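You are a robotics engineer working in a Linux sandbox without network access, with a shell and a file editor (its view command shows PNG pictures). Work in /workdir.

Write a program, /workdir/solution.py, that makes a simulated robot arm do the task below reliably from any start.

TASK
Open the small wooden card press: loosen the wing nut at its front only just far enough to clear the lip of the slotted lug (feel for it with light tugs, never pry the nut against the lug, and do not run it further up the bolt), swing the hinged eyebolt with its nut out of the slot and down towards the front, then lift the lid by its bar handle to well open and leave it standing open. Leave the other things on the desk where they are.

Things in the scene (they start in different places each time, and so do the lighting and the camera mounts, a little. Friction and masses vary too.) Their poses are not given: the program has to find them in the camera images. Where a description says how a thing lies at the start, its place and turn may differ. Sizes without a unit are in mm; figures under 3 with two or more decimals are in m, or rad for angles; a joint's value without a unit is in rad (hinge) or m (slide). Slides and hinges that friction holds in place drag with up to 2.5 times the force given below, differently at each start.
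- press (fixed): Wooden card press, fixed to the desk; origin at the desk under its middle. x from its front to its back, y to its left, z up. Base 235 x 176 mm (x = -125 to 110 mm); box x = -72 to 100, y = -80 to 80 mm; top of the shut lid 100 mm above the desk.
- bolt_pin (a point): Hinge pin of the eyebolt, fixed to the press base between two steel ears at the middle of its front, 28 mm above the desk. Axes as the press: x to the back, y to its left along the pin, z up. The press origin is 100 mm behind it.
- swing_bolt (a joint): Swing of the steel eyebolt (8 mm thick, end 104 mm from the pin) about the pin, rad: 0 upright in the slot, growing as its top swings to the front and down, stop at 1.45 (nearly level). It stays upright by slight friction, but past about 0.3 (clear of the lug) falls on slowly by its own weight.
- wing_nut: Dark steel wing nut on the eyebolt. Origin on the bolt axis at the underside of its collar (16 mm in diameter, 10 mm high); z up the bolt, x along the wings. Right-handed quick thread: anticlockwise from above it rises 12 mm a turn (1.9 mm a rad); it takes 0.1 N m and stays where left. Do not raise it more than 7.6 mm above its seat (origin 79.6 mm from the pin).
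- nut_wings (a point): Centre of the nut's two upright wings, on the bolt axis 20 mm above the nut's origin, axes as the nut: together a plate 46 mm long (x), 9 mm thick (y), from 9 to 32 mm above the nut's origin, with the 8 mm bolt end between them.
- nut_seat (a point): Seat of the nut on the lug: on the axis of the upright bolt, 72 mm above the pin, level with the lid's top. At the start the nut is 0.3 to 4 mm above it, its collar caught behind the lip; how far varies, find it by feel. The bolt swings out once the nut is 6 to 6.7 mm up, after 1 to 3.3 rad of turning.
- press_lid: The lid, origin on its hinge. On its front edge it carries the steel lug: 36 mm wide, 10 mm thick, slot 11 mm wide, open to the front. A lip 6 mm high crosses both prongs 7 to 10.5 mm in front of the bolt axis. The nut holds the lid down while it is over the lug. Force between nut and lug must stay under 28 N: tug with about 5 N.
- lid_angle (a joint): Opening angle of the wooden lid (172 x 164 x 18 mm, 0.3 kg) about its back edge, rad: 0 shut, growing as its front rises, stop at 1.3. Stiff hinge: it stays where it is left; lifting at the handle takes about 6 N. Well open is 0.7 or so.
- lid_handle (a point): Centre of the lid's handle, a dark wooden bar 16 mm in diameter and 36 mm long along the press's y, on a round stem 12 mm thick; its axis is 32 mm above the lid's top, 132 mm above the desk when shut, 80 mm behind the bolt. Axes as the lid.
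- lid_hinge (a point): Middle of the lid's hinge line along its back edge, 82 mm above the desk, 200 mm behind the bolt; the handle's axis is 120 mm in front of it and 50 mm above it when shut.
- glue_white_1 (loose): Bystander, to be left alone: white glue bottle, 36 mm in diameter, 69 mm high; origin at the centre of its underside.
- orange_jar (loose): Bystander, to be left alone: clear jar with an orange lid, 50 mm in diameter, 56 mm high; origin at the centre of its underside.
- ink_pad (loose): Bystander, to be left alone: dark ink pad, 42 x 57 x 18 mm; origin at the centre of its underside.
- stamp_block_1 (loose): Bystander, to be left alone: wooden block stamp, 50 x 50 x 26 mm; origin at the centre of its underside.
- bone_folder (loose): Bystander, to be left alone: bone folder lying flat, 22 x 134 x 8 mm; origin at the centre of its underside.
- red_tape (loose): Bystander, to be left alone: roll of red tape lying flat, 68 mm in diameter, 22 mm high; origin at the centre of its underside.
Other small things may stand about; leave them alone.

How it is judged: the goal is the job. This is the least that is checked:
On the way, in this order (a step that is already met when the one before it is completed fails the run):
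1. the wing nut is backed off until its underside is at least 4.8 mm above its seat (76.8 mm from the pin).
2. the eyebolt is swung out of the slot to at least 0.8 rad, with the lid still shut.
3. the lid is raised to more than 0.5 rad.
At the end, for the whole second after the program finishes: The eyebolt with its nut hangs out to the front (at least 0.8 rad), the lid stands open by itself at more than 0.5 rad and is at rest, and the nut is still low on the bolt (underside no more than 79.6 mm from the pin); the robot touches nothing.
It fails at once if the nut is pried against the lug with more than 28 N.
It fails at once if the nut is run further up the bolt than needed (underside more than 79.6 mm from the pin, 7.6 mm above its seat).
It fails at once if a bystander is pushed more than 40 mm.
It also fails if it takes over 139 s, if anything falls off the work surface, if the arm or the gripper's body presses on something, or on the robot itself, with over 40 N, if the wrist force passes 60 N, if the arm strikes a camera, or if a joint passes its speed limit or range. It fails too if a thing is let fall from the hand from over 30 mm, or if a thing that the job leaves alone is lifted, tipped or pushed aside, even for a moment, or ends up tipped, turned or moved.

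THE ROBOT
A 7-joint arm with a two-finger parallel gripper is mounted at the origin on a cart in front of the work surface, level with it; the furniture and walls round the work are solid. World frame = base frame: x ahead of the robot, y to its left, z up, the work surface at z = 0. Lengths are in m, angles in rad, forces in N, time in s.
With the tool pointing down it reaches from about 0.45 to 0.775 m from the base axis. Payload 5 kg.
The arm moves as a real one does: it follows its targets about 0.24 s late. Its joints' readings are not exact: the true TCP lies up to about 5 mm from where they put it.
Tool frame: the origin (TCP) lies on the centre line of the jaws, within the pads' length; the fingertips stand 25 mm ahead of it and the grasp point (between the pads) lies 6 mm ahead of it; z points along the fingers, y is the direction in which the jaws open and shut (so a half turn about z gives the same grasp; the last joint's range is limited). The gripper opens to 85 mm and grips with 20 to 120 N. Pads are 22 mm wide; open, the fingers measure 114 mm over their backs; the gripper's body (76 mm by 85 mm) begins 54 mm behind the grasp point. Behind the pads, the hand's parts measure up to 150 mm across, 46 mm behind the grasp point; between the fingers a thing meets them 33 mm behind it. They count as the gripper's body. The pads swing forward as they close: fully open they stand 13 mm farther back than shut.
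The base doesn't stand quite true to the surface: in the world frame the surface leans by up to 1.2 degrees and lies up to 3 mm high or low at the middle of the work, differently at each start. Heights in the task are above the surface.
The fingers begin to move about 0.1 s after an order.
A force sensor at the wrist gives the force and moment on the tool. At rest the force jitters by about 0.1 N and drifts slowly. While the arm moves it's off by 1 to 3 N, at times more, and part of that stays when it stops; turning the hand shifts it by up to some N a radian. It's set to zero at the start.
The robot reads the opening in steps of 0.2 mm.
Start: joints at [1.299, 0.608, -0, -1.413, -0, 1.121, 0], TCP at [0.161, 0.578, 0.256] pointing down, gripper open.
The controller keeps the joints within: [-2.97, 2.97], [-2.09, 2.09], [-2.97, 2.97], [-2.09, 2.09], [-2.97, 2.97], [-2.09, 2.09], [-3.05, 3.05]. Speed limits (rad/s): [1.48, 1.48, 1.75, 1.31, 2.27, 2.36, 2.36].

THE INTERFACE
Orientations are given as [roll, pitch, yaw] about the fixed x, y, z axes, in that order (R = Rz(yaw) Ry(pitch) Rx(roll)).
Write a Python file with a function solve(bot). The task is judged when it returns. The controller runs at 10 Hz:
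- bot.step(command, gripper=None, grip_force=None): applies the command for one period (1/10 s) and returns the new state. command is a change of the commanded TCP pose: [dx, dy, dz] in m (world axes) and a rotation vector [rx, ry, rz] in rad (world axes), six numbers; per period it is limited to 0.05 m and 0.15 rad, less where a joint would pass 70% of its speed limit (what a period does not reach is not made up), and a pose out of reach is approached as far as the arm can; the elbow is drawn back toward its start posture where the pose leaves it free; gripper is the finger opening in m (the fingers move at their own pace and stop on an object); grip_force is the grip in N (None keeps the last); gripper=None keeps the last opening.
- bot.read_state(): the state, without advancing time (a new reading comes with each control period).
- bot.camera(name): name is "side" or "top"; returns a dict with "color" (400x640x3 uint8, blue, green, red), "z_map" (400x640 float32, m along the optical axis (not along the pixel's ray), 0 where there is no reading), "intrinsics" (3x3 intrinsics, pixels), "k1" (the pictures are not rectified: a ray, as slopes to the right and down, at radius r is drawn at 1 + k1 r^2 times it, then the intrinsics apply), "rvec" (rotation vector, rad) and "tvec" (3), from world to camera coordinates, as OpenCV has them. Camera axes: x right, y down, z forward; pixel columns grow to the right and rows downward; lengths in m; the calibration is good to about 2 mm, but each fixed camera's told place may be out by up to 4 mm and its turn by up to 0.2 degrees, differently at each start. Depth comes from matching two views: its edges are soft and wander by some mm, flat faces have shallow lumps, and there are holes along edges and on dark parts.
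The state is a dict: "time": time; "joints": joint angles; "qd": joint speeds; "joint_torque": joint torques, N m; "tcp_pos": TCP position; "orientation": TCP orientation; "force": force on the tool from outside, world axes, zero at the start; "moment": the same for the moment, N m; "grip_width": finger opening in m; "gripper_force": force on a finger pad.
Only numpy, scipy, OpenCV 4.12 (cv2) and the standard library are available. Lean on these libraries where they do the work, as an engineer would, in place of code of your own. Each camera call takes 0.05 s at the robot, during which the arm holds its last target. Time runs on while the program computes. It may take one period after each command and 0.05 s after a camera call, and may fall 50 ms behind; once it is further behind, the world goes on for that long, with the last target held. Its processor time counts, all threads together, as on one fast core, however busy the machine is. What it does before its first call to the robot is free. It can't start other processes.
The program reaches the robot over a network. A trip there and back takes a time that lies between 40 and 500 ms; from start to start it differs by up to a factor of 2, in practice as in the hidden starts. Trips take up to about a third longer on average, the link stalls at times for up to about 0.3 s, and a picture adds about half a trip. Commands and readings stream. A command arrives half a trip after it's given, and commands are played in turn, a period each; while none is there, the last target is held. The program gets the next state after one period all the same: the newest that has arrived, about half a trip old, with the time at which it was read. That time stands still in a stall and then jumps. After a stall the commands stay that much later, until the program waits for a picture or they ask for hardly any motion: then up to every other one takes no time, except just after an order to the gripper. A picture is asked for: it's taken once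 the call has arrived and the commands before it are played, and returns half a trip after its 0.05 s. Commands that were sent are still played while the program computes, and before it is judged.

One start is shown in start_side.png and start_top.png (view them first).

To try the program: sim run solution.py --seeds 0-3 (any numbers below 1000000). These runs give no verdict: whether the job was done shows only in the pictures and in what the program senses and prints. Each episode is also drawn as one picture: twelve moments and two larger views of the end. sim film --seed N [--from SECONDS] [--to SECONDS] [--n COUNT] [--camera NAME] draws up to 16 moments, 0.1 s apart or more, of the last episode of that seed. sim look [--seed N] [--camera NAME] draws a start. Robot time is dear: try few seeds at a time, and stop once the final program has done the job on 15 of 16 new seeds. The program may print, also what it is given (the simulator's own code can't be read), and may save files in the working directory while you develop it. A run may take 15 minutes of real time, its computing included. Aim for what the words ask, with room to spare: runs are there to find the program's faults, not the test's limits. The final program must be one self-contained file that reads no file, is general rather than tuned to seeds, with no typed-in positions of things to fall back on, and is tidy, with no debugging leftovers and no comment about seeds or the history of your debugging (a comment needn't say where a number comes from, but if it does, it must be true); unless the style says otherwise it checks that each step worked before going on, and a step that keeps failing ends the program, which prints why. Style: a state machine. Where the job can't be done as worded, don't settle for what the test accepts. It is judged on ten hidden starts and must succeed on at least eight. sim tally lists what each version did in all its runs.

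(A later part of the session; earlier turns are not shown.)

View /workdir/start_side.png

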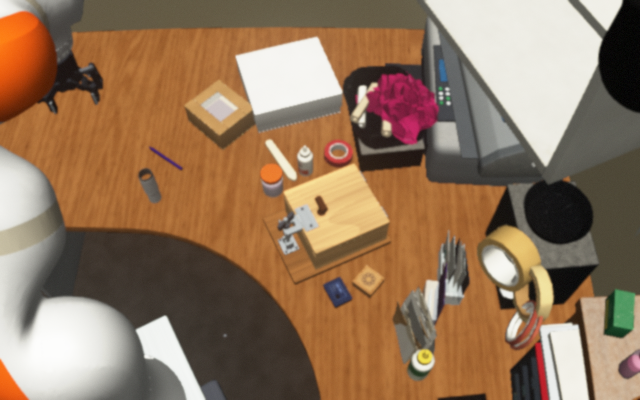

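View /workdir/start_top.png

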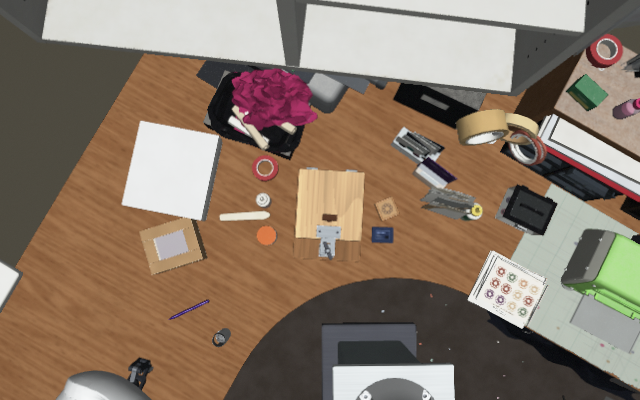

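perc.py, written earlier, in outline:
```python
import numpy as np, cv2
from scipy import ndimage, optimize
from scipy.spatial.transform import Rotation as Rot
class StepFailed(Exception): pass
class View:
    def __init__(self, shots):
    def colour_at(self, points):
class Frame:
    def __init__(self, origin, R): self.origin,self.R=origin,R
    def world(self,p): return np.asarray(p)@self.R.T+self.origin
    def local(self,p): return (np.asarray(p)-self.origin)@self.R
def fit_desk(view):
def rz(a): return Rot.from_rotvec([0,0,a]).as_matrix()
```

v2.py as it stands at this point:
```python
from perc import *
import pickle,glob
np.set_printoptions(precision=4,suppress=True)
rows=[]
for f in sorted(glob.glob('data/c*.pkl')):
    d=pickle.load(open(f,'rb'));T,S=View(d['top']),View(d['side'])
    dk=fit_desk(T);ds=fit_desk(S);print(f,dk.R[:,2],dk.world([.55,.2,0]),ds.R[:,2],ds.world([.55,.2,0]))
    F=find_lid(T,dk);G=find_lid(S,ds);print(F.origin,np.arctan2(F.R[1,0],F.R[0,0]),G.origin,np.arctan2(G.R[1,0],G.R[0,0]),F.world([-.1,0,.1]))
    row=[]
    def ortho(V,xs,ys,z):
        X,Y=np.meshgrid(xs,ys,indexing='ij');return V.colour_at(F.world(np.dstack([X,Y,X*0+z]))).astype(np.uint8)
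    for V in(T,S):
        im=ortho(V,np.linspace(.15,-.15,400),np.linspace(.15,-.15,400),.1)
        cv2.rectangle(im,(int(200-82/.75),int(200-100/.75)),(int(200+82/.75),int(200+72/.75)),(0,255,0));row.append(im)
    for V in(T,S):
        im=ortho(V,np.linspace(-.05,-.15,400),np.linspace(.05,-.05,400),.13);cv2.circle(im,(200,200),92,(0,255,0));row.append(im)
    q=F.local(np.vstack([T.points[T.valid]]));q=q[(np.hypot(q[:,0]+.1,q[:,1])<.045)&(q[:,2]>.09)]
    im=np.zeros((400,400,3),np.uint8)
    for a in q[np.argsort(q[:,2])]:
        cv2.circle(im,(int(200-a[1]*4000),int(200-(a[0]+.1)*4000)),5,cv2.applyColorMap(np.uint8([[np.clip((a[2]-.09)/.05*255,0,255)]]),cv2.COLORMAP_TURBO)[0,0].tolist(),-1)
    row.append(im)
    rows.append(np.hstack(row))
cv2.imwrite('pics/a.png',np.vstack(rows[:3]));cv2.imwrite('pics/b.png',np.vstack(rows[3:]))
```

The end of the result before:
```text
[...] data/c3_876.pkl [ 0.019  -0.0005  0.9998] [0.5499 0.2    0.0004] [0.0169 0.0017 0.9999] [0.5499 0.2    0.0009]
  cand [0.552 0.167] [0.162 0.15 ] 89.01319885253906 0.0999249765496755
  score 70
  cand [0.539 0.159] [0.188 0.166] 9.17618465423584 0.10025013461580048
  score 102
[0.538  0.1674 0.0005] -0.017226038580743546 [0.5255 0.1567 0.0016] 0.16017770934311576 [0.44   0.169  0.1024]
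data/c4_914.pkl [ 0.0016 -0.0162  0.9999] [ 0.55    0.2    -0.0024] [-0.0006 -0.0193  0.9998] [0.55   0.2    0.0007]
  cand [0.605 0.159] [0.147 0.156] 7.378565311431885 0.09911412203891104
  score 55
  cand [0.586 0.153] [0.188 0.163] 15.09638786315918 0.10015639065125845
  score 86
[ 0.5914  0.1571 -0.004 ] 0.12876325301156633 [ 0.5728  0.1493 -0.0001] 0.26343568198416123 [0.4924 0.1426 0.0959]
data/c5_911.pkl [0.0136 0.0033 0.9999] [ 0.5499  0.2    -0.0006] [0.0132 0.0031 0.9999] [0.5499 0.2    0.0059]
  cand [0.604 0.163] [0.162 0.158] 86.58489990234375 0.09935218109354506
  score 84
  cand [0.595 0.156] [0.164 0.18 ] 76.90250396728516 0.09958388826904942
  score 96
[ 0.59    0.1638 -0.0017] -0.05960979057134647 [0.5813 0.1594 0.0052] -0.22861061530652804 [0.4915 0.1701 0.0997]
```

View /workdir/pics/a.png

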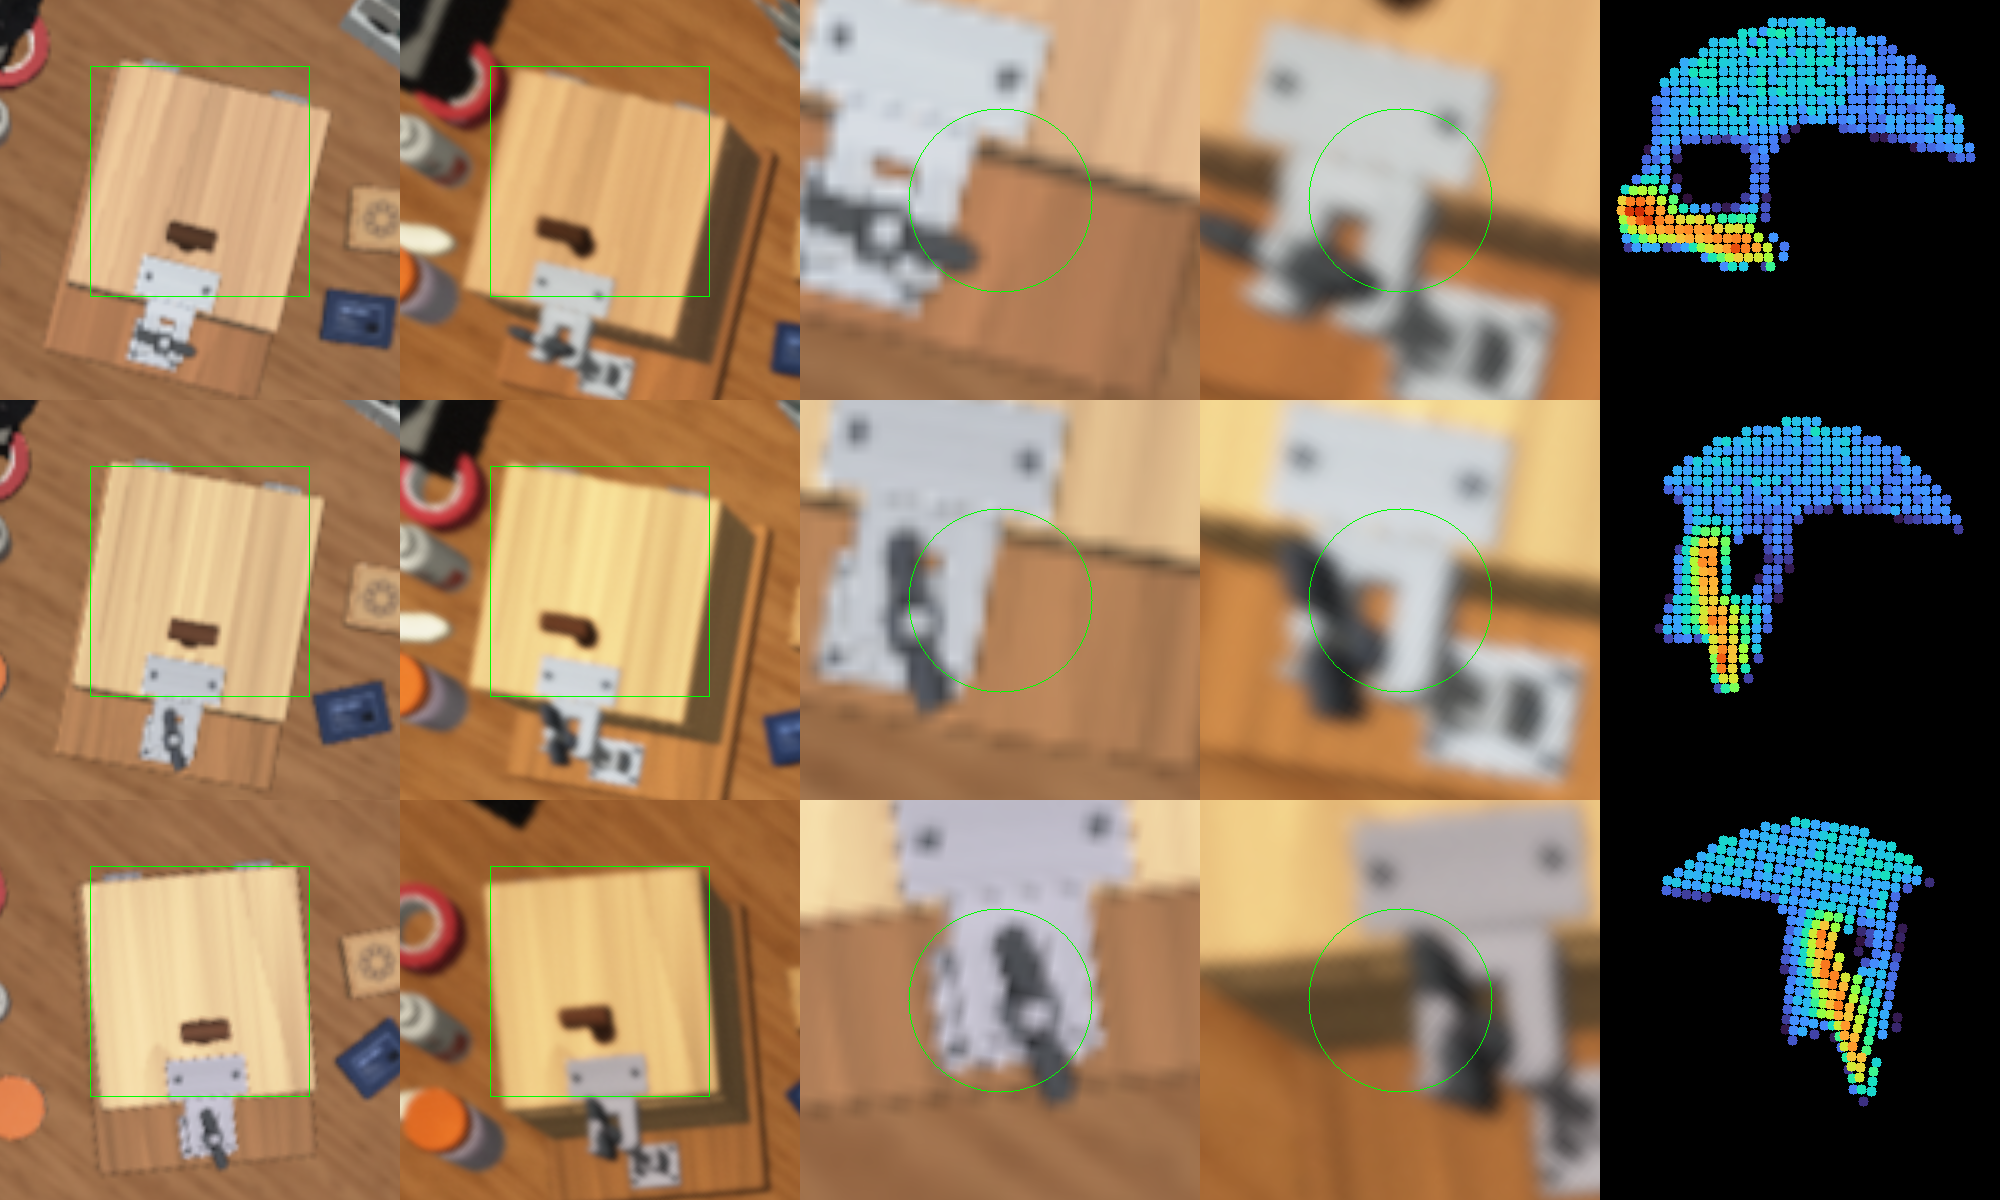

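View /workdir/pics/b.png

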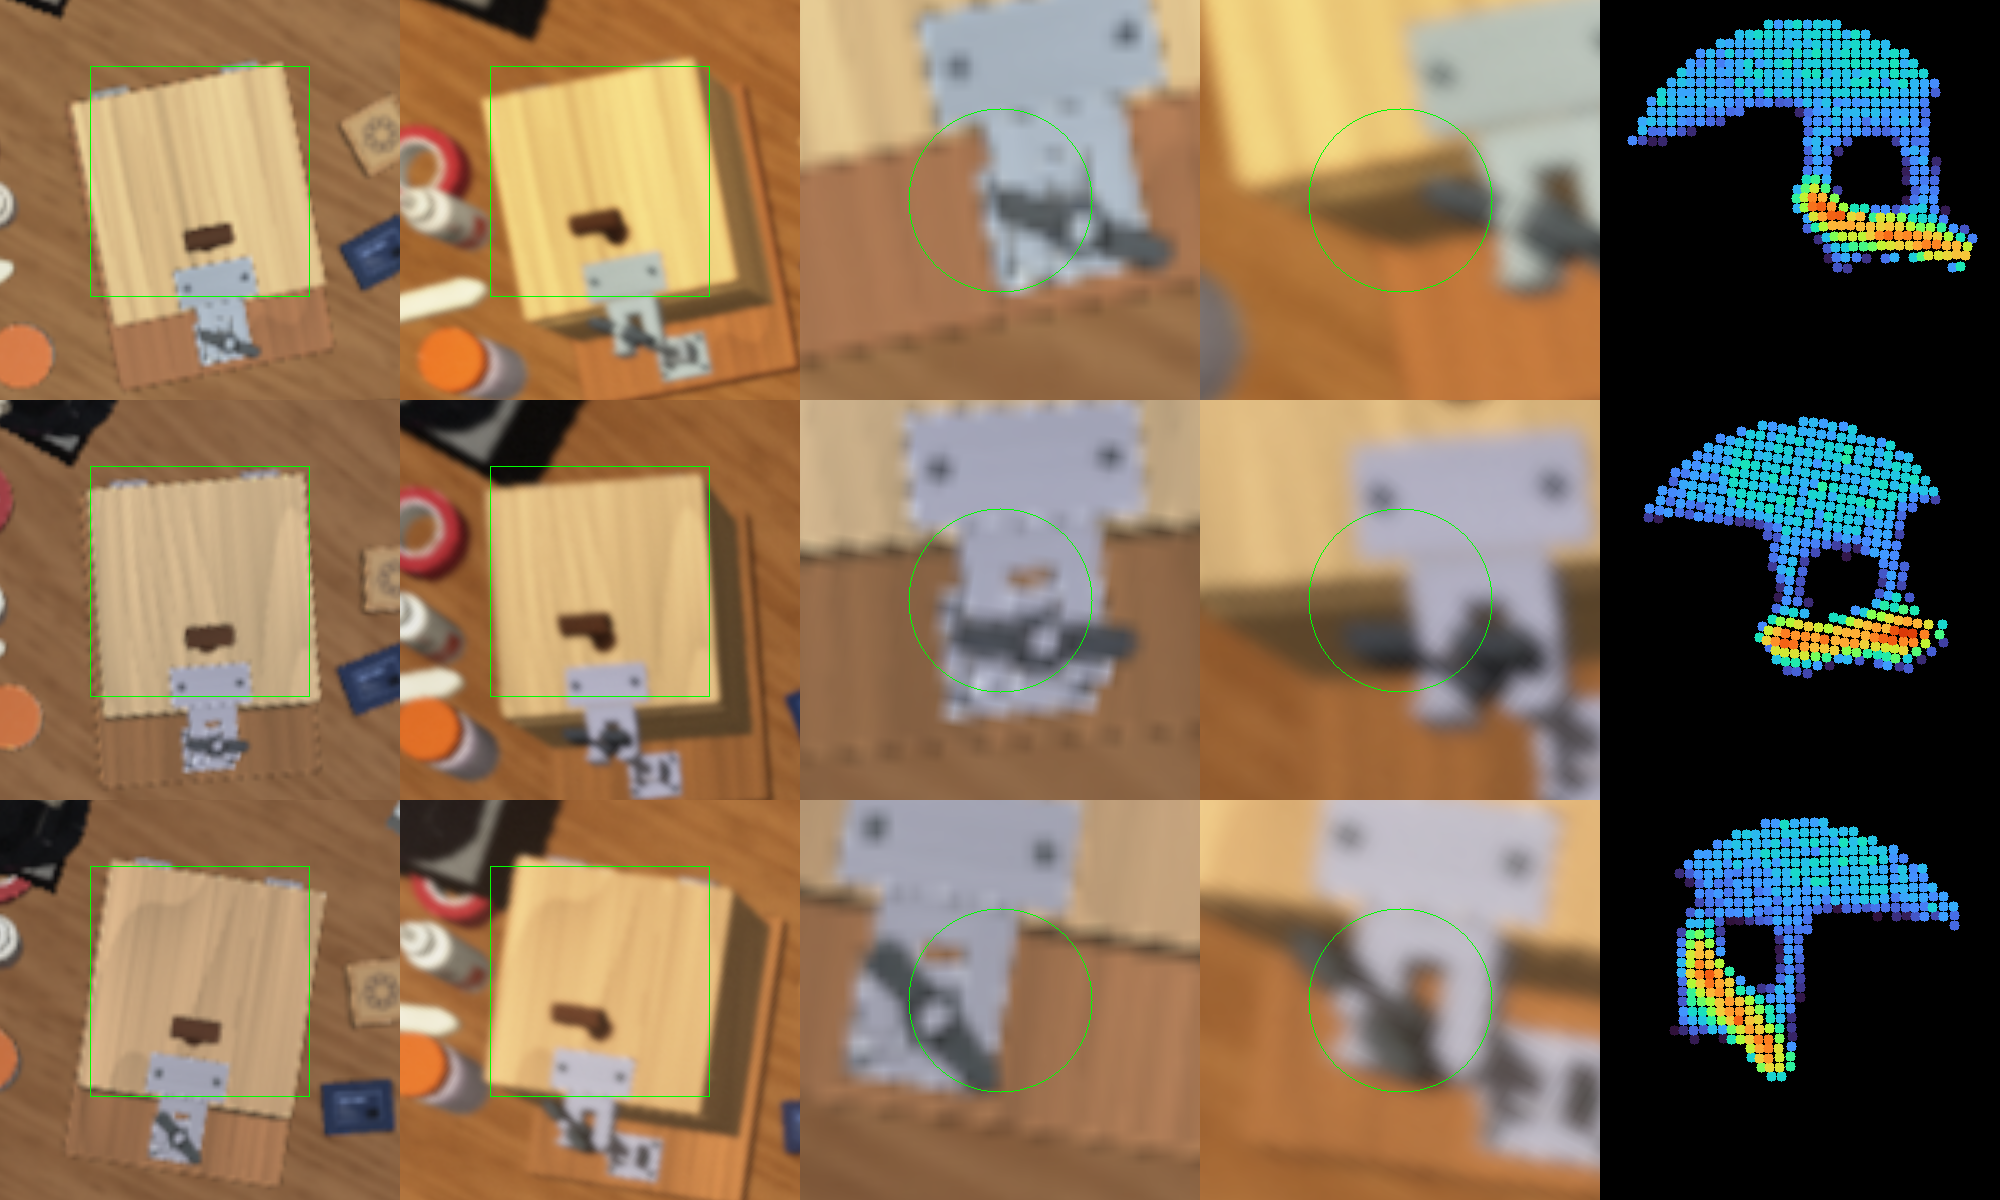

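```bash
cd /workdir; cat > perc.py <<'E'
import cv2
import numpy as np
from scipy import ndimage, optimize
from scipy.spatial.transform import Rotation

# The press, in its own frame: x to the back, y to the left, z up (m).
X, Y, Z = np.eye(3)
LID_CENTRE = np.array([0.014, 0.0, 0.100])      # middle of the shut lid's top
LID_HALF = np.array([0.086, 0.082])
HINGE = np.array([0.100, 0.0, 0.082])
HANDLE = np.array([-0.020, 0.0, 0.132])
HANDLE_DIAMETER, HANDLE_LENGTH = 0.016, 0.036
PIN = np.array([-0.100, 0.0, 0.028])
SEAT = np.array([-0.100, 0.0, 0.100])
WING_LENGTH, WING_THICKNESS = 0.046, 0.009
WING_TOP = 0.034                                # above the seat, for a nut 2 mm up
RISE_PER_RAD = 0.012 / (2 * np.pi)


class StepFailed(Exception):
    """A step's check did not pass."""


def turn(axis, angle):
    return Rotation.from_rotvec(np.asarray(axis) * angle).as_matrix()


class Frame:
    """A rigid frame given in world coordinates."""

    def __init__(self, origin, axes):
        self.origin, self.axes = origin, axes

    def world(self, points):
        return np.asarray(points) @ self.axes.T + self.origin

    def local(self, points):
        return (np.asarray(points) - self.origin) @ self.axes

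    def moved(self, shift, yaw=0.0):
        return Frame(self.world(shift), self.axes @ turn(Z, yaw))


# ---------------------------------------------------------------- vision

class View:
    """One camera picture with its depth readings as world points."""

    def __init__(self, shot):
        K = np.asarray(shot["intrinsics"], float)
        self.focal, self.centre, self.k1 = np.diag(K)[:2], K[:2, 2], float(shot["k1"])
        self.R = Rotation.from_rotvec(np.ravel(shot["rvec"])).as_matrix()
        self.t = np.ravel(shot["tvec"])
        self.colour = shot["color"].astype(np.float32)
        depth = shot["z_map"]
        self.valid = depth > 0
        rays, _ = cv2.initUndistortRectifyMap(K, None, None, K, depth.shape[::-1], cv2.CV_32FC2)
        rays = cv2.undistortPoints(rays.reshape(-1, 1, 2), K, np.array([self.k1, 0, 0, 0]))
        rays = np.dstack([rays.reshape(*depth.shape, 2), np.ones_like(depth)])
        self.points = (rays * depth[..., None] - self.t) @ self.R

    def colour_at(self, points):
        """Colours seen at a 2-D grid of world points."""
        p = points @ self.R.T + self.t
        ray = p[..., :2] / p[..., 2:]
        ray *= 1 + self.k1 * (ray ** 2).sum(axis=-1, keepdims=True)
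        pixels = (ray * self.focal + self.centre).astype(np.float32)
        return cv2.remap(self.colour, pixels, None, cv2.INTER_LINEAR)


def find_desk(view):
    """A frame lying in the desk's surface, fitted to the points near z = 0."""
    p = view.points[::3, ::3][view.valid[::3, ::3]]
    reach = np.hypot(p[:, 0], p[:, 1])
    p = p[(np.abs(p[:, 2]) < 0.03) & (reach > 0.45) & (reach < 0.9)]
    if len(p) < 500:
        raise StepFailed("the desk is not in view")
    A = np.c_[p[:, :2], np.ones(len(p))]
    plane = np.array([0, 0, np.median(p[:, 2])])
    for band in (0.015, 0.010, 0.006, 0.004, 0.003, 0.003):
        near = np.abs(A @ plane - p[:, 2]) < band
        plane = np.linalg.lstsq(A[near], p[near, 2], rcond=None)[0]
    tilt, _ = Rotation.align_vectors([-plane[0], -plane[1], 1], Z)
    return Frame(plane[2] * Z, tilt.as_matrix())


def find_press(view):
    """The press's frame: a lid-sized plateau at lid height with a handle on it."""
    desk = find_desk(view)
    p = desk.local(view.points)
    level = view.valid & (np.abs(p[..., 2] - LID_CENTRE[2]) < 0.008)
    raised = view.points[view.valid & (np.abs(p[..., 2] - HANDLE[2]) < 0.014)]
    mask = cv2.morphologyEx(level.astype(np.uint8), cv2.MORPH_CLOSE, np.ones((3, 3)))
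    outlines, _ = cv2.findContours(mask, cv2.RETR_EXTERNAL, cv2.CHAIN_APPROX_SIMPLE)
    cv2.drawContours(mask, outlines, -1, 1, cv2.FILLED)
    disc = cv2.getStructuringElement(cv2.MORPH_ELLIPSE, (25, 25))    # wider than the lug
    count, labels = cv2.connectedComponents(cv2.morphologyEx(mask, cv2.MORPH_OPEN, disc))
    best, most = None, 25
    for label in range(1, count):
        top = p[(labels == label) & level]
        centre, size, angle = cv2.minAreaRect(top[:, :2].astype(np.float32))
        if np.abs(np.array(size) - LID_HALF.sum()).max() > 0.025:
            continue
        for yaw in np.radians(angle + 90 * np.arange(4)):
            press = desk.moved([*centre, np.median(top[:, 2])], yaw).moved(-LID_CENTRE)
            on_handle = (np.abs(press.local(raised) - HANDLE) < [0.014, 0.022, 0.02]).all(axis=1)
            if on_handle.sum() > most:
                best, most = press, on_handle.sum()
    if best is None:
        raise StepFailed("no shut lid with a handle is in view")
    return fit_lid_edges(view, fit_lid_edges(view, best, 0.014), 0.006)


def fit_lid_edges(view, press, search):
    """Refine the frame on the pale lid's four edges in the colour picture."""
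    offsets = np.arange(-search, search, 0.0004)
    along = np.r_[-0.072:-0.034:10j, 0.034:0.072:10j]                # beside the lug
    points, normals, halves = [], [], []
    for normal in (X, -X, Y, -Y):
        half = np.abs(normal[:2]) @ LID_HALF
        edge = LID_CENTRE + half * normal + along[:, None] * np.cross(Z, normal)
        grid = edge[:, None] + offsets[:, None] * normal
        warmth = view.colour_at(press.world(grid))[..., 1:].sum(axis=-1)
        drop = ndimage.gaussian_filter1d(warmth, 3, axis=1, order=1).argmin(axis=1)
        points += list(grid[np.arange(len(along)), drop])
        normals += [normal] * len(along)
        halves += [half] * len(along)

    def misfit(q):
        local = (np.array(points) - [q[0], q[1], 0]) @ turn(Z, q[2]) - LID_CENTRE
        return (local * normals).sum(axis=1) - halves

    fit = optimize.least_squares(misfit, np.zeros(3), loss="soft_l1", f_scale=0.0007)
    print('   edge misfit', np.median(np.abs(fit.fun)), np.median(fit.fun.reshape(4,-1),axis=1))
    if np.median(np.abs(fit.fun)) > 0.003:
        raise StepFailed("the lid's edges do not fit its size")
    return press.moved([fit.x[0], fit.x[1], 0], fit.x[2])


def find_wings(view, press):
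    """Angle of the dark grey wings from the press's x axis, up to a half turn."""
    angles = np.radians(np.arange(0, 180, 1.5))
    radii = np.r_[-0.021:-0.007:8j, 0.007:0.021:8j]
    spots = np.array([r * X + s * Y for r in radii for s in (-0.003, 0.0, 0.003)])
    grid = spots @ Rotation.from_rotvec(-angles[:, None] * Z).as_matrix()
    centre = SEAT + (WING_TOP - 0.004) * Z
    best = None
    for shift in np.mgrid[-0.002:0.002:5j, -0.002:0.002:5j, 0:1].reshape(3, -1).T:
        brightness = view.colour_at(press.world(grid + centre + shift))[..., 2].mean(axis=1)
        contrast = brightness.min() / np.median(brightness)
        if best is None or brightness.min() < best[0]:
            best = brightness.min(), contrast, angles[brightness.argmin()], shift
    print('   wings',best)
    if best[1] > 0.75:
        raise StepFailed("the nut's wings are not to be seen")
    return best[2]
E
cat > v2.py <<'E'
from perc import *
import pickle,glob,time
np.set_printoptions(precision=4,suppress=True)
rows=[]
for f in sorted(glob.glob('data/c*.pkl')):
    d=pickle.load(open(f,'rb'))
    for k in (1,0):
        t=time.process_time();T=View(d['top'][k]);F=find_press(T);a=find_wings(T,F)
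        print(f,F.world(SEAT),np.arctan2(F.axes[1,0],F.axes[0,0]),a,time.process_time()-t)
    row=[]
    def ortho(V,xs,ys,z):
        X,Y=np.meshgrid(xs,ys,indexing='ij');return V.colour_at(F.world(np.dstack([X,Y,X*0+z]))).astype(np.uint8)
    im=ortho(T,np.linspace(.15,-.15,300),np.linspace(.15,-.15,300),.1)
    cv2.rectangle(im,(150-82,50),(150+82,222),(0,255,0));row.append(im)
    im=ortho(T,np.linspace(-.0,-.15,300),np.linspace(.075,-.075,300),.132)
    cv2.line(im,(int(150-46*np.sin(a)),int(200-46*np.cos(a))),(int(150+46*np.sin(a)),int(200+46*np.cos(a))),(0,255,0));cv2.circle(im,(150,200),8,(0,0,255));cv2.rectangle(im,(114,24),(186,56),(0,255,0));row.append(im)
    rows.append(np.vstack(row))
cv2.imwrite('pics/a.png',np.hstack(rows))
E
python v2.py
```

View /workdir/pics/a.png

```text
   edge misfit 0.0008566760122282607 [-0.0007 -0.0005 -0.0011 -0.0011]
   edge misfit 0.0008000171042148382 [-0.0008 -0.0006 -0.0012 -0.001 ]
   wings (np.float32(92.961876), np.float32(0.54048985), np.float64(1.4922565104551517), array([0., 0., 0.]))
data/c0_875.pkl [0.4814 0.1459 0.0985] -0.24436976566159369 1.4922565104551517 0.06800789800000007
   edge misfit 0.0008004891918141355 [-0.0006 -0.0006 -0.001  -0.001 ]
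   edge misfit 0.0007988759564985862 [-0.0008 -0.0007 -0.001  -0.0011]
   wings (np.float32(92.99166), np.float32(0.5406795), np.float64(1.4922565104551517), array([0., 0., 0.]))
data/c0_875.pkl [0.4814 0.1459 0.0987] -0.2441603557040895 1.4922565104551517 0.054854579999999875
   edge misfit 0.0006134775759372296 [-0.0012 -0.0004 -0.0012 -0.0007]
   edge misfit 0.0006775634218424489 [-0.0015 -0.0005 -0.0012 -0.0007]
   wings (np.float32(87.70282), np.float32(0.5066149), np.float64(0.3665191429188092), array([-0.001, -0.001,  0.   ]))
data/c1_879.pkl [0.4658 0.1485 0.1022] -0.2050706873611826 0.3665191429188092 0.05297969200000008
   edge misfit 0.0005945615451402111 [-0.0014 -0.0003 -0.0011 -0.0006]
   edge misfit 0.0006000176912173139 [-0.0013 -0.0004 -0.0009 -0.0005]
   wings (np.float32(87.69755), np.float32(0.5065309), np.float64(0.3665191429188092), array([-0.001, -0.001,  0.   ]))
data/c1_879.pkl [0.4658 0.1485 0.1018] -0.2048485932114609 0.3665191429188092 0.05002095799999995
   edge misfit 0.0010585915416476827 [-0.0011 -0.001  -0.0015 -0.0013]
   edge misfit 0.001192761651497426 [-0.0012 -0.0012 -0.0016 -0.0012]
   wings (np.float32(82.96023), np.float32(0.4986305), np.float64(0.20943951023931956), array([0.   , 0.001, 0.   ]))
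data/c2_877.pkl [0.4339 0.1115 0.0995] 0.23319305244183938 0.20943951023931956 0.04852840799999991
   edge misfit 0.0012327267206092285 [-0.0012 -0.0012 -0.0014 -0.0013]
   edge misfit 0.0012000018070563098 [-0.0012 -0.0012 -0.0012 -0.0013]
   wings (np.float32(82.75022), np.float32(0.49740726), np.float64(0.20943951023931956), array([0.   , 0.001, 0.   ]))
data/c2_877.pkl [0.4339 0.1115 0.0995] 0.2330875969057462 0.20943951023931956 0.04730250699999994
   edge misfit 0.0010429718558008783 [-0.0015 -0.0004 -0.0013 -0.001 ]
   edge misfit 0.0009716486600795798 [-0.0015 -0.0006 -0.0014 -0.0008]
   wings (np.float32(93.63104), np.float32(0.616768), np.float64(1.0733774899765127), array([-0.001,  0.   ,  0.   ]))
data/c3_876.pkl [0.4325 0.1485 0.1025] 0.17701380194995492 1.0733774899765127 0.048947997999999826
   edge misfit 0.0010822636454954834 [-0.0017 -0.0006 -0.0012 -0.0013]
   edge misfit 0.0010776001284884193 [-0.0015 -0.0005 -0.0014 -0.0008]
   wings (np.float32(93.531555), np.float32(0.6125384), np.float64(1.0733774899765127), array([0.   , 0.001, 0.   ]))
data/c3_876.pkl [0.4326 0.1485 0.1029] 0.17749773221863777 1.0733774899765127 0.048155659999999934
   edge misfit 0.0005721664676561489 [ 0.0006  0.0002 -0.0008 -0.0008]
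   edge misfit 0.0005104835594913898 [ 0.0006  0.     -0.0005 -0.0007]
   wings (np.float32(81.9647), np.float32(0.5717411), np.float64(1.4660765716752369), array([0., 0., 0.]))
data/c4_914.pkl [0.484  0.1301 0.0957] 0.20090540154515363 1.4660765716752369 0.046427757000000014
   edge misfit 0.0006066617364373916 [ 0.0006  0.0001 -0.0007 -0.0006]
   edge misfit 0.0006766478683140897 [ 0.0005 -0.     -0.0006 -0.0007]
   wings (np.float32(81.72355), np.float32(0.5708001), np.float64(1.4660765716752369), array([0., 0., 0.]))
data/c4_914.pkl [0.484  0.1301 0.0961] 0.20083227823978267 1.4660765716752369 0.04695159800000015
   edge misfit 0.0004011264696530889 [ 0.0012  0.0002 -0.0003 -0.0003]
   edge misfit 0.0003780563809535134 [ 0.0006  0.0001 -0.0001 -0.0004]
   wings (np.float32(80.742775), np.float32(0.56332), np.float64(0.8377580409572782), array([-0.001,  0.   ,  0.   ]))
data/c5_911.pkl [0.4888 0.1865 0.0997] -0.21100708310030533 0.8377580409572782 0.045290062999999936
   edge misfit 0.0004229229092332712 [ 0.0009  0.0002 -0.0003 -0.0003]
   edge misfit 0.00040435758852908066 [ 0.0005 -0.     -0.0002 -0.0004]
   wings (np.float32(80.80133), np.float32(0.5633666), np.float64(0.8377580409572782), array([-0.001,  0.   ,  0.   ]))
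data/c5_911.pkl [0.4888 0.1866 0.0999] -0.21159493118106867 0.8377580409572782 0.04443946600000004
```

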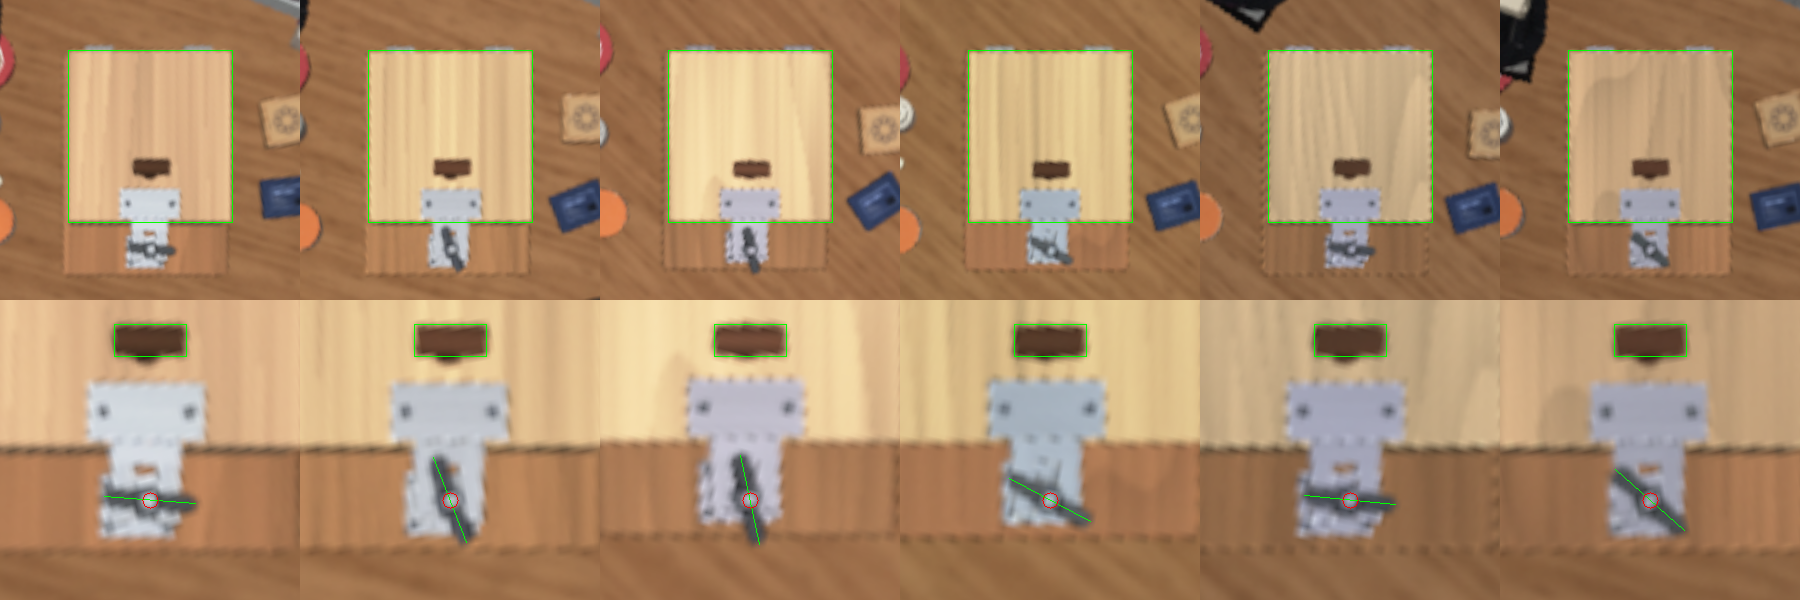

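```bash
cd /workdir; mkdir -p logs; cat > logwrap.py <<'E'

_solve = solve
def solve(bot):
    import pickle, os, builtins
    log = []
    class B:
        def step(s, c, gripper=None, grip_force=None):
            r = bot.step(c, gripper=gripper, grip_force=grip_force); log.append((np.array(c), gripper, r)); return r
        def read_state(s): return bot.read_state()
        def camera(s, n):
            r = bot.camera(n); shots.append((n, len(log), r)); return r
    shots = []
    globals()['LOG'] = log
    try: _solve(B())
    finally:
        name = '/workdir/logs/%03d_%d.pkl' % (len(os.listdir('/workdir/logs')), os.getpid())
        pickle.dump((log, shots), open(name, 'wb')); print(name)
E
cat > exp1_body.py <<'E'

def solve(bot):
    v=View(bot.camera('top'));P=find_press(v);a=find_wings(v,P)
    s=bot.read_state();pos=s['tcp_pos'].copy();R=Rotation.from_euler('xyz',s['orientation']).as_matrix()
    def hand(yaw): return P.axes@turn(Z,yaw)@turn(X,np.pi)
    def move(p,Rn,v=.2,w=1.0,g=None):
        nonlocal pos,R
        rv=Rotation.from_matrix(Rn@R.T).as_rotvec();n=int(np.ceil(max(np.linalg.norm(p-pos)/v,np.linalg.norm(rv)/w,.1)*10))
        for i in range(n): bot.step(np.r_[(p-pos),rv]/n,gripper=g,grip_force=20)
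        pos,R=p,Rn
    def wait(t,tag='',g=None):
        for i in range(int(t*10)): s=bot.step(np.zeros(6),gripper=g)
        print(tag,round(s['time'],1),np.round(P.local(s['tcp_pos'])*1e3,2),'cmd',np.round(P.local(pos)*1e3,2),'F',np.round(s['force']@P.axes,2),np.round(s['moment']@P.axes,2),s['grip_width'],round(s['gripper_force'],1))
        return s
    move(P.world(HANDLE+.13*Z),hand(np.pi/2),v=.25,g=.05);wait(1.5,'above')
    for yaw,ax,w0,size in((np.pi/2,X,.05,.016),(0,Y,.07,.036)):
        c=P.local(pos);c[2]=HANDLE[2]+.05
        move(P.world(c),hand(yaw),g=w0);c[2]=HANDLE[2]+.012
        move(P.world(c),hand(yaw),v=.06);s=wait(1.5,'at');f0=s['force']
        for w in np.arange(w0,size-.004,-.002): bot.step(np.zeros(6),gripper=w)
        s=wait(1.5,'closed')
        for k in range(5):
            f=(s['force']-f0)@P.axes@ax
            move(pos+P.axes@ax*(np.sign(f)*.001),R);s=wait(1.2,'shift')
        wait(1.5,'open',g=w0)
    c=P.local(pos);c[2]=HANDLE[2]+.046;move(P.world(c),R,v=.06);s=wait(1.5,'up',g=0.);f0=s['force']
    for k in range(70):
        move(pos-P.axes@Z*.0004,R)
        if (bot.read_state()['force']-f0)[2]>4:break
    wait(1.5,'touch')
    for k in range(5): move(pos+P.axes@Z*.0007,R);wait(1,'up')
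    move(pos+.03*Z,R);wait(1)
E
cat perc.py exp1_body.py logwrap.py > exp.py; sim run exp.py --seeds 2-3
cat > plot.py <<'E'
import pickle,sys,numpy as np,cv2
log,shots=pickle.load(open(sys.argv[1],'rb'))
t0,t1=(float(sys.argv[2]),float(sys.argv[3])) if len(sys.argv)>2 else (0,1e9)
T=np.array([l[2]['time'] for l in log]);m=(T>=t0)&(T<=t1)
g=lambda k:np.array([np.atleast_1d(l[2][k]) for l in log])[m]
cmd=np.cumsum([l[0][:3] for l in log],0)+log[0][2]['tcp_pos']
ch=[('force',g('force')),('moment',g('moment')),('pos',(g('tcp_pos')-np.median(g('tcp_pos'),0))*1e3),('width mm/gripF',np.c_[g('grip_width')*1e3,g('gripper_force')]),('q4,q6,q7',g('joints')[:,[3,5,6]])]
W,H=1800,250;im=np.full((H*len(ch),W,3),255,np.uint8);t=T[m]
for i,(n,a) in enumerate(ch):
    lo,hi=a.min(),a.max()+1e-6
    for x in np.arange(np.ceil(t[0]),t[-1],max(1,int((t[-1]-t[0])/30))):
        u=int(60+(x-t[0])/(t[-1]-t[0])*(W-70));cv2.line(im,(u,i*H),(u,i*H+H),(230,230,230));cv2.putText(im,'%d'%x,(u,i*H+H-2),0,.4,(0,0,0))
    for y in np.linspace(lo,hi,7):
        v=int(i*H+H-15-(y-lo)/(hi-lo)*(H-30));cv2.line(im,(60,v),(W,v),(230,230,230));cv2.putText(im,'%.2f'%y,(0,v),0,.4,(0,0,0))
    for j in range(a.shape[1]):
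        cv2.polylines(im,[np.c_[60+(t-t[0])/(t[-1]-t[0])*(W-70),i*H+H-15-(a[:,j]-lo)/(hi-lo)*(H-30)].astype(np.int32)],False,[(0,0,255),(0,160,0),(255,0,0)][j],1,cv2.LINE_AA)
    cv2.putText(im,n,(70,i*H+15),0,.5,(0,0,0))
cv2.imwrite('pics/plot.png',im)
E
python plot.py $(ls logs/*|tail -1)
```

View /workdir/pics/plot.png

```text
seed 2: stopped at 41.30 s: the force at the wrist passed 60 N (41.3 s)
  peaks (forces smoothed over 0.04 s; joint_speed as a share of its limit): {'wrist_N': 60.27, 'joint_speed': 0.38}
  printed:
       edge misfit 0.0005945615451402111 [-0.00143648 -0.00025341 -0.00110182 -0.00056518]
       edge misfit 0.0006000176912173139 [-0.00131985 -0.00044664 -0.00085883 -0.0005412 ]
       wings (np.float32(87.69755), np.float32(0.5065309), np.float64(0.3665191429188092), array([-0.001, -0.001,  0.   ]))
    above 4.3 [-2.0050e+01  2.0000e-02  2.6202e+02] cmd [-20.  -0. 262.] F [-0.04 -0.02  0.14] [-0.02  0.01  0.  ] 0.049932000000000004 0.0
    at 7.0 [-2.0040e+01  1.0000e-02  1.4403e+02] cmd [-20.   0. 144.] F [ 0.09 -0.04  0.01] [-0.02 -0.   -0.01] 0.049932000000000004 0.0
    closed 10.5 [-1.9790e+01  4.0000e-02  1.4414e+02] cmd [-20.   0. 144.] F [ 2.49 -0.32  0.78] [-0.07 -0.48 -0.06] 0.015111000000000001 19.6
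    shift 11.7 [-1.9530e+01  3.0000e-02  1.4406e+02] cmd [-19.   0. 144.] F [-7.8  -0.84  7.6 ] [-0.16  1.64 -0.07] 0.015111000000000001 20.3
    shift 13.1 [-1.979e+01  1.000e-02  1.441e+02] cmd [-20.   0. 144.] F [ 2.46 -0.35  0.84] [-0.08 -0.49 -0.06] 0.015111000000000001 19.7
    shift 14.4 [-1.9490e+01 -8.0000e-02  1.4404e+02] cmd [-19.   0. 144.] F [-7.34 -1.57  7.61] [-0.32  1.57 -0.07] 0.015111000000000001 20.4
    shift 15.7 [-1.9790e+01 -3.0000e-02  1.4409e+02] cmd [-20.   0. 144.] F [ 2.74 -0.73  0.84] [-0.17 -0.53 -0.07] 0.015111000000000001 19.8
    shift 17.0 [-1.9540e+01 -3.0000e-02  1.4405e+02] cmd [-19.   0. 144.] F [-7.43 -1.54  7.56] [-0.31  1.58 -0.06] 0.015111000000000001 20.5
    open 18.5 [-1.9070e+01  6.0000e-02  1.4401e+02] cmd [-19.   0. 144.] F [ 0.12 -0.08  0.06] [-0.02  0.01 -0.  ] 0.049932000000000004 0.0
    at 22.3 [-1.9060e+01  2.0000e-02  1.4401e+02] cmd [-19.   0. 144.] F [-0.11 -0.28  0.3 ] [-0.02  0.01  0.01] 0.07008 0.0
    closed 25.8 [-18.86  -2.4  144.34] cmd [-19.   0. 144.] F [ -3.75 -34.07  26.16] [-7.6   0.79 -0.05] 0.037668 17.1
    shift 27.1 [-18.82  -3.36 144.39] cmd [-19.  -1. 144.] F [ -3.47 -34.17  27.3 ] [-7.61  0.72 -0.04] 0.035697 17.1
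    shift 28.4 [-18.8   -3.75 144.34] cmd [-19.  -2. 144.] F [ -2.26 -25.2   21.41] [-5.58  0.44 -0.05] 0.035478 18.6
    shift 29.7 [-18.79  -4.03 144.38] cmd [-19.  -3. 144.] F [ -1.91 -15.78  18.4 ] [-3.63  0.39 -0.07] 0.035478 18.4
    shift 31.0 [-18.81  -4.33 144.36] cmd [-19.  -4. 144.] F [-1.46 -6.45 14.26] [-1.53  0.28 -0.07] 0.035478 18.9
    shift 32.3 [-18.84  -4.63 144.4 ] cmd [-19.  -5. 144.] F [-1.25  3.09 11.19] [ 0.42  0.24 -0.11] 0.035478 18.8
    open 33.8 [-19.02  -4.98 144.05] cmd [-19.  -5. 144.] F [-0.19 -0.12  0.19] [-0.02  0.   -0.01] 0.07008 0.0
    up 35.9 [-19.02  -4.98 178.05] cmd [-19.  -5. 178.] F [ 0.   -0.15 -0.11] [-0.02 -0.   -0.  ] 0.0 0.0
    /workdir/logs/001_1045.pkl
seed 3: stopped at 41.26 s: the force at the wrist passed 60 N (41.26 s)
  peaks (forces smoothed over 0.04 s; joint_speed as a share of its limit): {'wrist_N': 60.33, 'joint_speed': 0.38}
  printed:
       edge misfit 0.0012327267206092285 [-0.00117802 -0.00120527 -0.00143376 -0.00128302]
       edge misfit 0.0012000018070563098 [-0.00120021 -0.00118402 -0.00116004 -0.00125221]
       wings (np.float32(82.75022), np.float32(0.49740726), np.float64(0.20943951023931956), array([0.   , 0.001, 0.   ]))
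    above 4.2 [-2.0020e+01  1.0000e-02  2.6205e+02] cmd [-20.   0. 262.] F [-0.13  0.24 -0.24] [0.   0.02 0.  ] 0.049932000000000004 0.0
    at 6.8 [-2.0020e+01  4.0000e-02  1.4405e+02] cmd [-20.  -0. 144.] F [-0.    0.22  0.13] [-0.    0.02 -0.  ] 0.049932000000000004 0.0
    closed 10.3 [-1.7840e+01  2.0000e-02  1.4451e+02] cmd [-20.  -0. 144.] F [ 26.75   0.21 -12.41] [ 0.03 -5.47 -0.1 ] 0.015111000000000001 20.4
    shift 11.6 [-1.761e+01 -4.000e-02  1.444e+02] cmd [-19.  -0. 144.] F [16.58 -0.4  -4.66] [-0.1 -3.4 -0.1] 0.015111000000000001 20.6
    shift 12.9 [-1.7280e+01 -5.0000e-02  1.4434e+02] cmd [-18.   0. 144.] F [ 6.99 -0.7   2.85] [-0.18 -1.38 -0.1 ] 0.015111000000000001 21.1
    shift 14.2 [-1.7000e+01 -2.0000e-02  1.4426e+02] cmd [-17.   0. 144.] F [-2.75 -0.77 10.44] [-0.19  0.65 -0.11] 0.015111000000000001 21.8
    shift 15.5 [-1.7270e+01 -1.0000e-02  1.4433e+02] cmd [-18.   0. 144.] F [ 7.4  -0.76  2.58] [-0.18 -1.45 -0.1 ] 0.015111000000000001 21.2
    shift 16.8 [-1.6940e+01 -3.0000e-02  1.4432e+02] cmd [-17.   0. 144.] F [-2.72 -0.83 10.35] [-0.19  0.65 -0.1 ] 0.015111000000000001 21.8
    open 18.3 [-1.7000e+01  4.0000e-02  1.4405e+02] cmd [-17.   0. 144.] F [-0.12  0.16 -0.23] [0.   0.03 0.01] 0.049932000000000004 0.0
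    at 22.1 [-1.7030e+01  4.0000e-02  1.4402e+02] cmd [-17.   0. 144.] F [ 0.19 -0.33 -0.04] [-0.01  0.02 -0.  ] 0.07008 0.0
    closed 25.6 [-17.02   0.2  144.14] cmd [-17.   0. 144.] F [-1.49  2.61  5.44] [ 0.65  0.33 -0.06] 0.035478 19.7
    shift 26.9 [-17.01   0.48 144.15] cmd [-17.   1. 144.] F [-1.52 -7.35  5.53] [-1.45  0.33 -0.05] 0.035478 19.9
    shift 28.2 [-16.99   0.2  144.16] cmd [-17.   0. 144.] F [-1.4   2.29  5.34] [ 0.59  0.34 -0.07] 0.035478 19.9
    shift 29.5 [-16.98   0.51 144.18] cmd [-17.   1. 144.] F [-1.36 -7.59  5.51] [-1.48  0.33 -0.04] 0.035478 20.0
    shift 30.7 [-17.     0.16 144.15] cmd [-17.   0. 144.] F [-1.36  2.09  5.34] [ 0.56  0.33 -0.07] 0.035478 20.0
    shift 32.1 [-17.01   0.52 144.14] cmd [-17.   1. 144.] F [-1.32 -7.59  5.55] [-1.49  0.32 -0.06] 0.035478 20.1
    open 33.6 [-17.03   1.04 144.05] cmd [-17.   1. 144.] F [ 0.14 -0.12 -0.06] [ 0.01  0.02 -0.01] 0.07008 0.0
    up 35.7 [-17.     1.02 178.03] cmd [-17.   1. 178.] F [-0.05 -0.13 -0.19] [-0.01  0.03 -0.  ] 0.0 0.0
    /workdir/logs/000_1046.pkl
seed 2 drawn, picture: /workdir/pics/film_8_2.png
seed 3 drawn, picture: /workdir/pics/film_8_3.png
2 run
```

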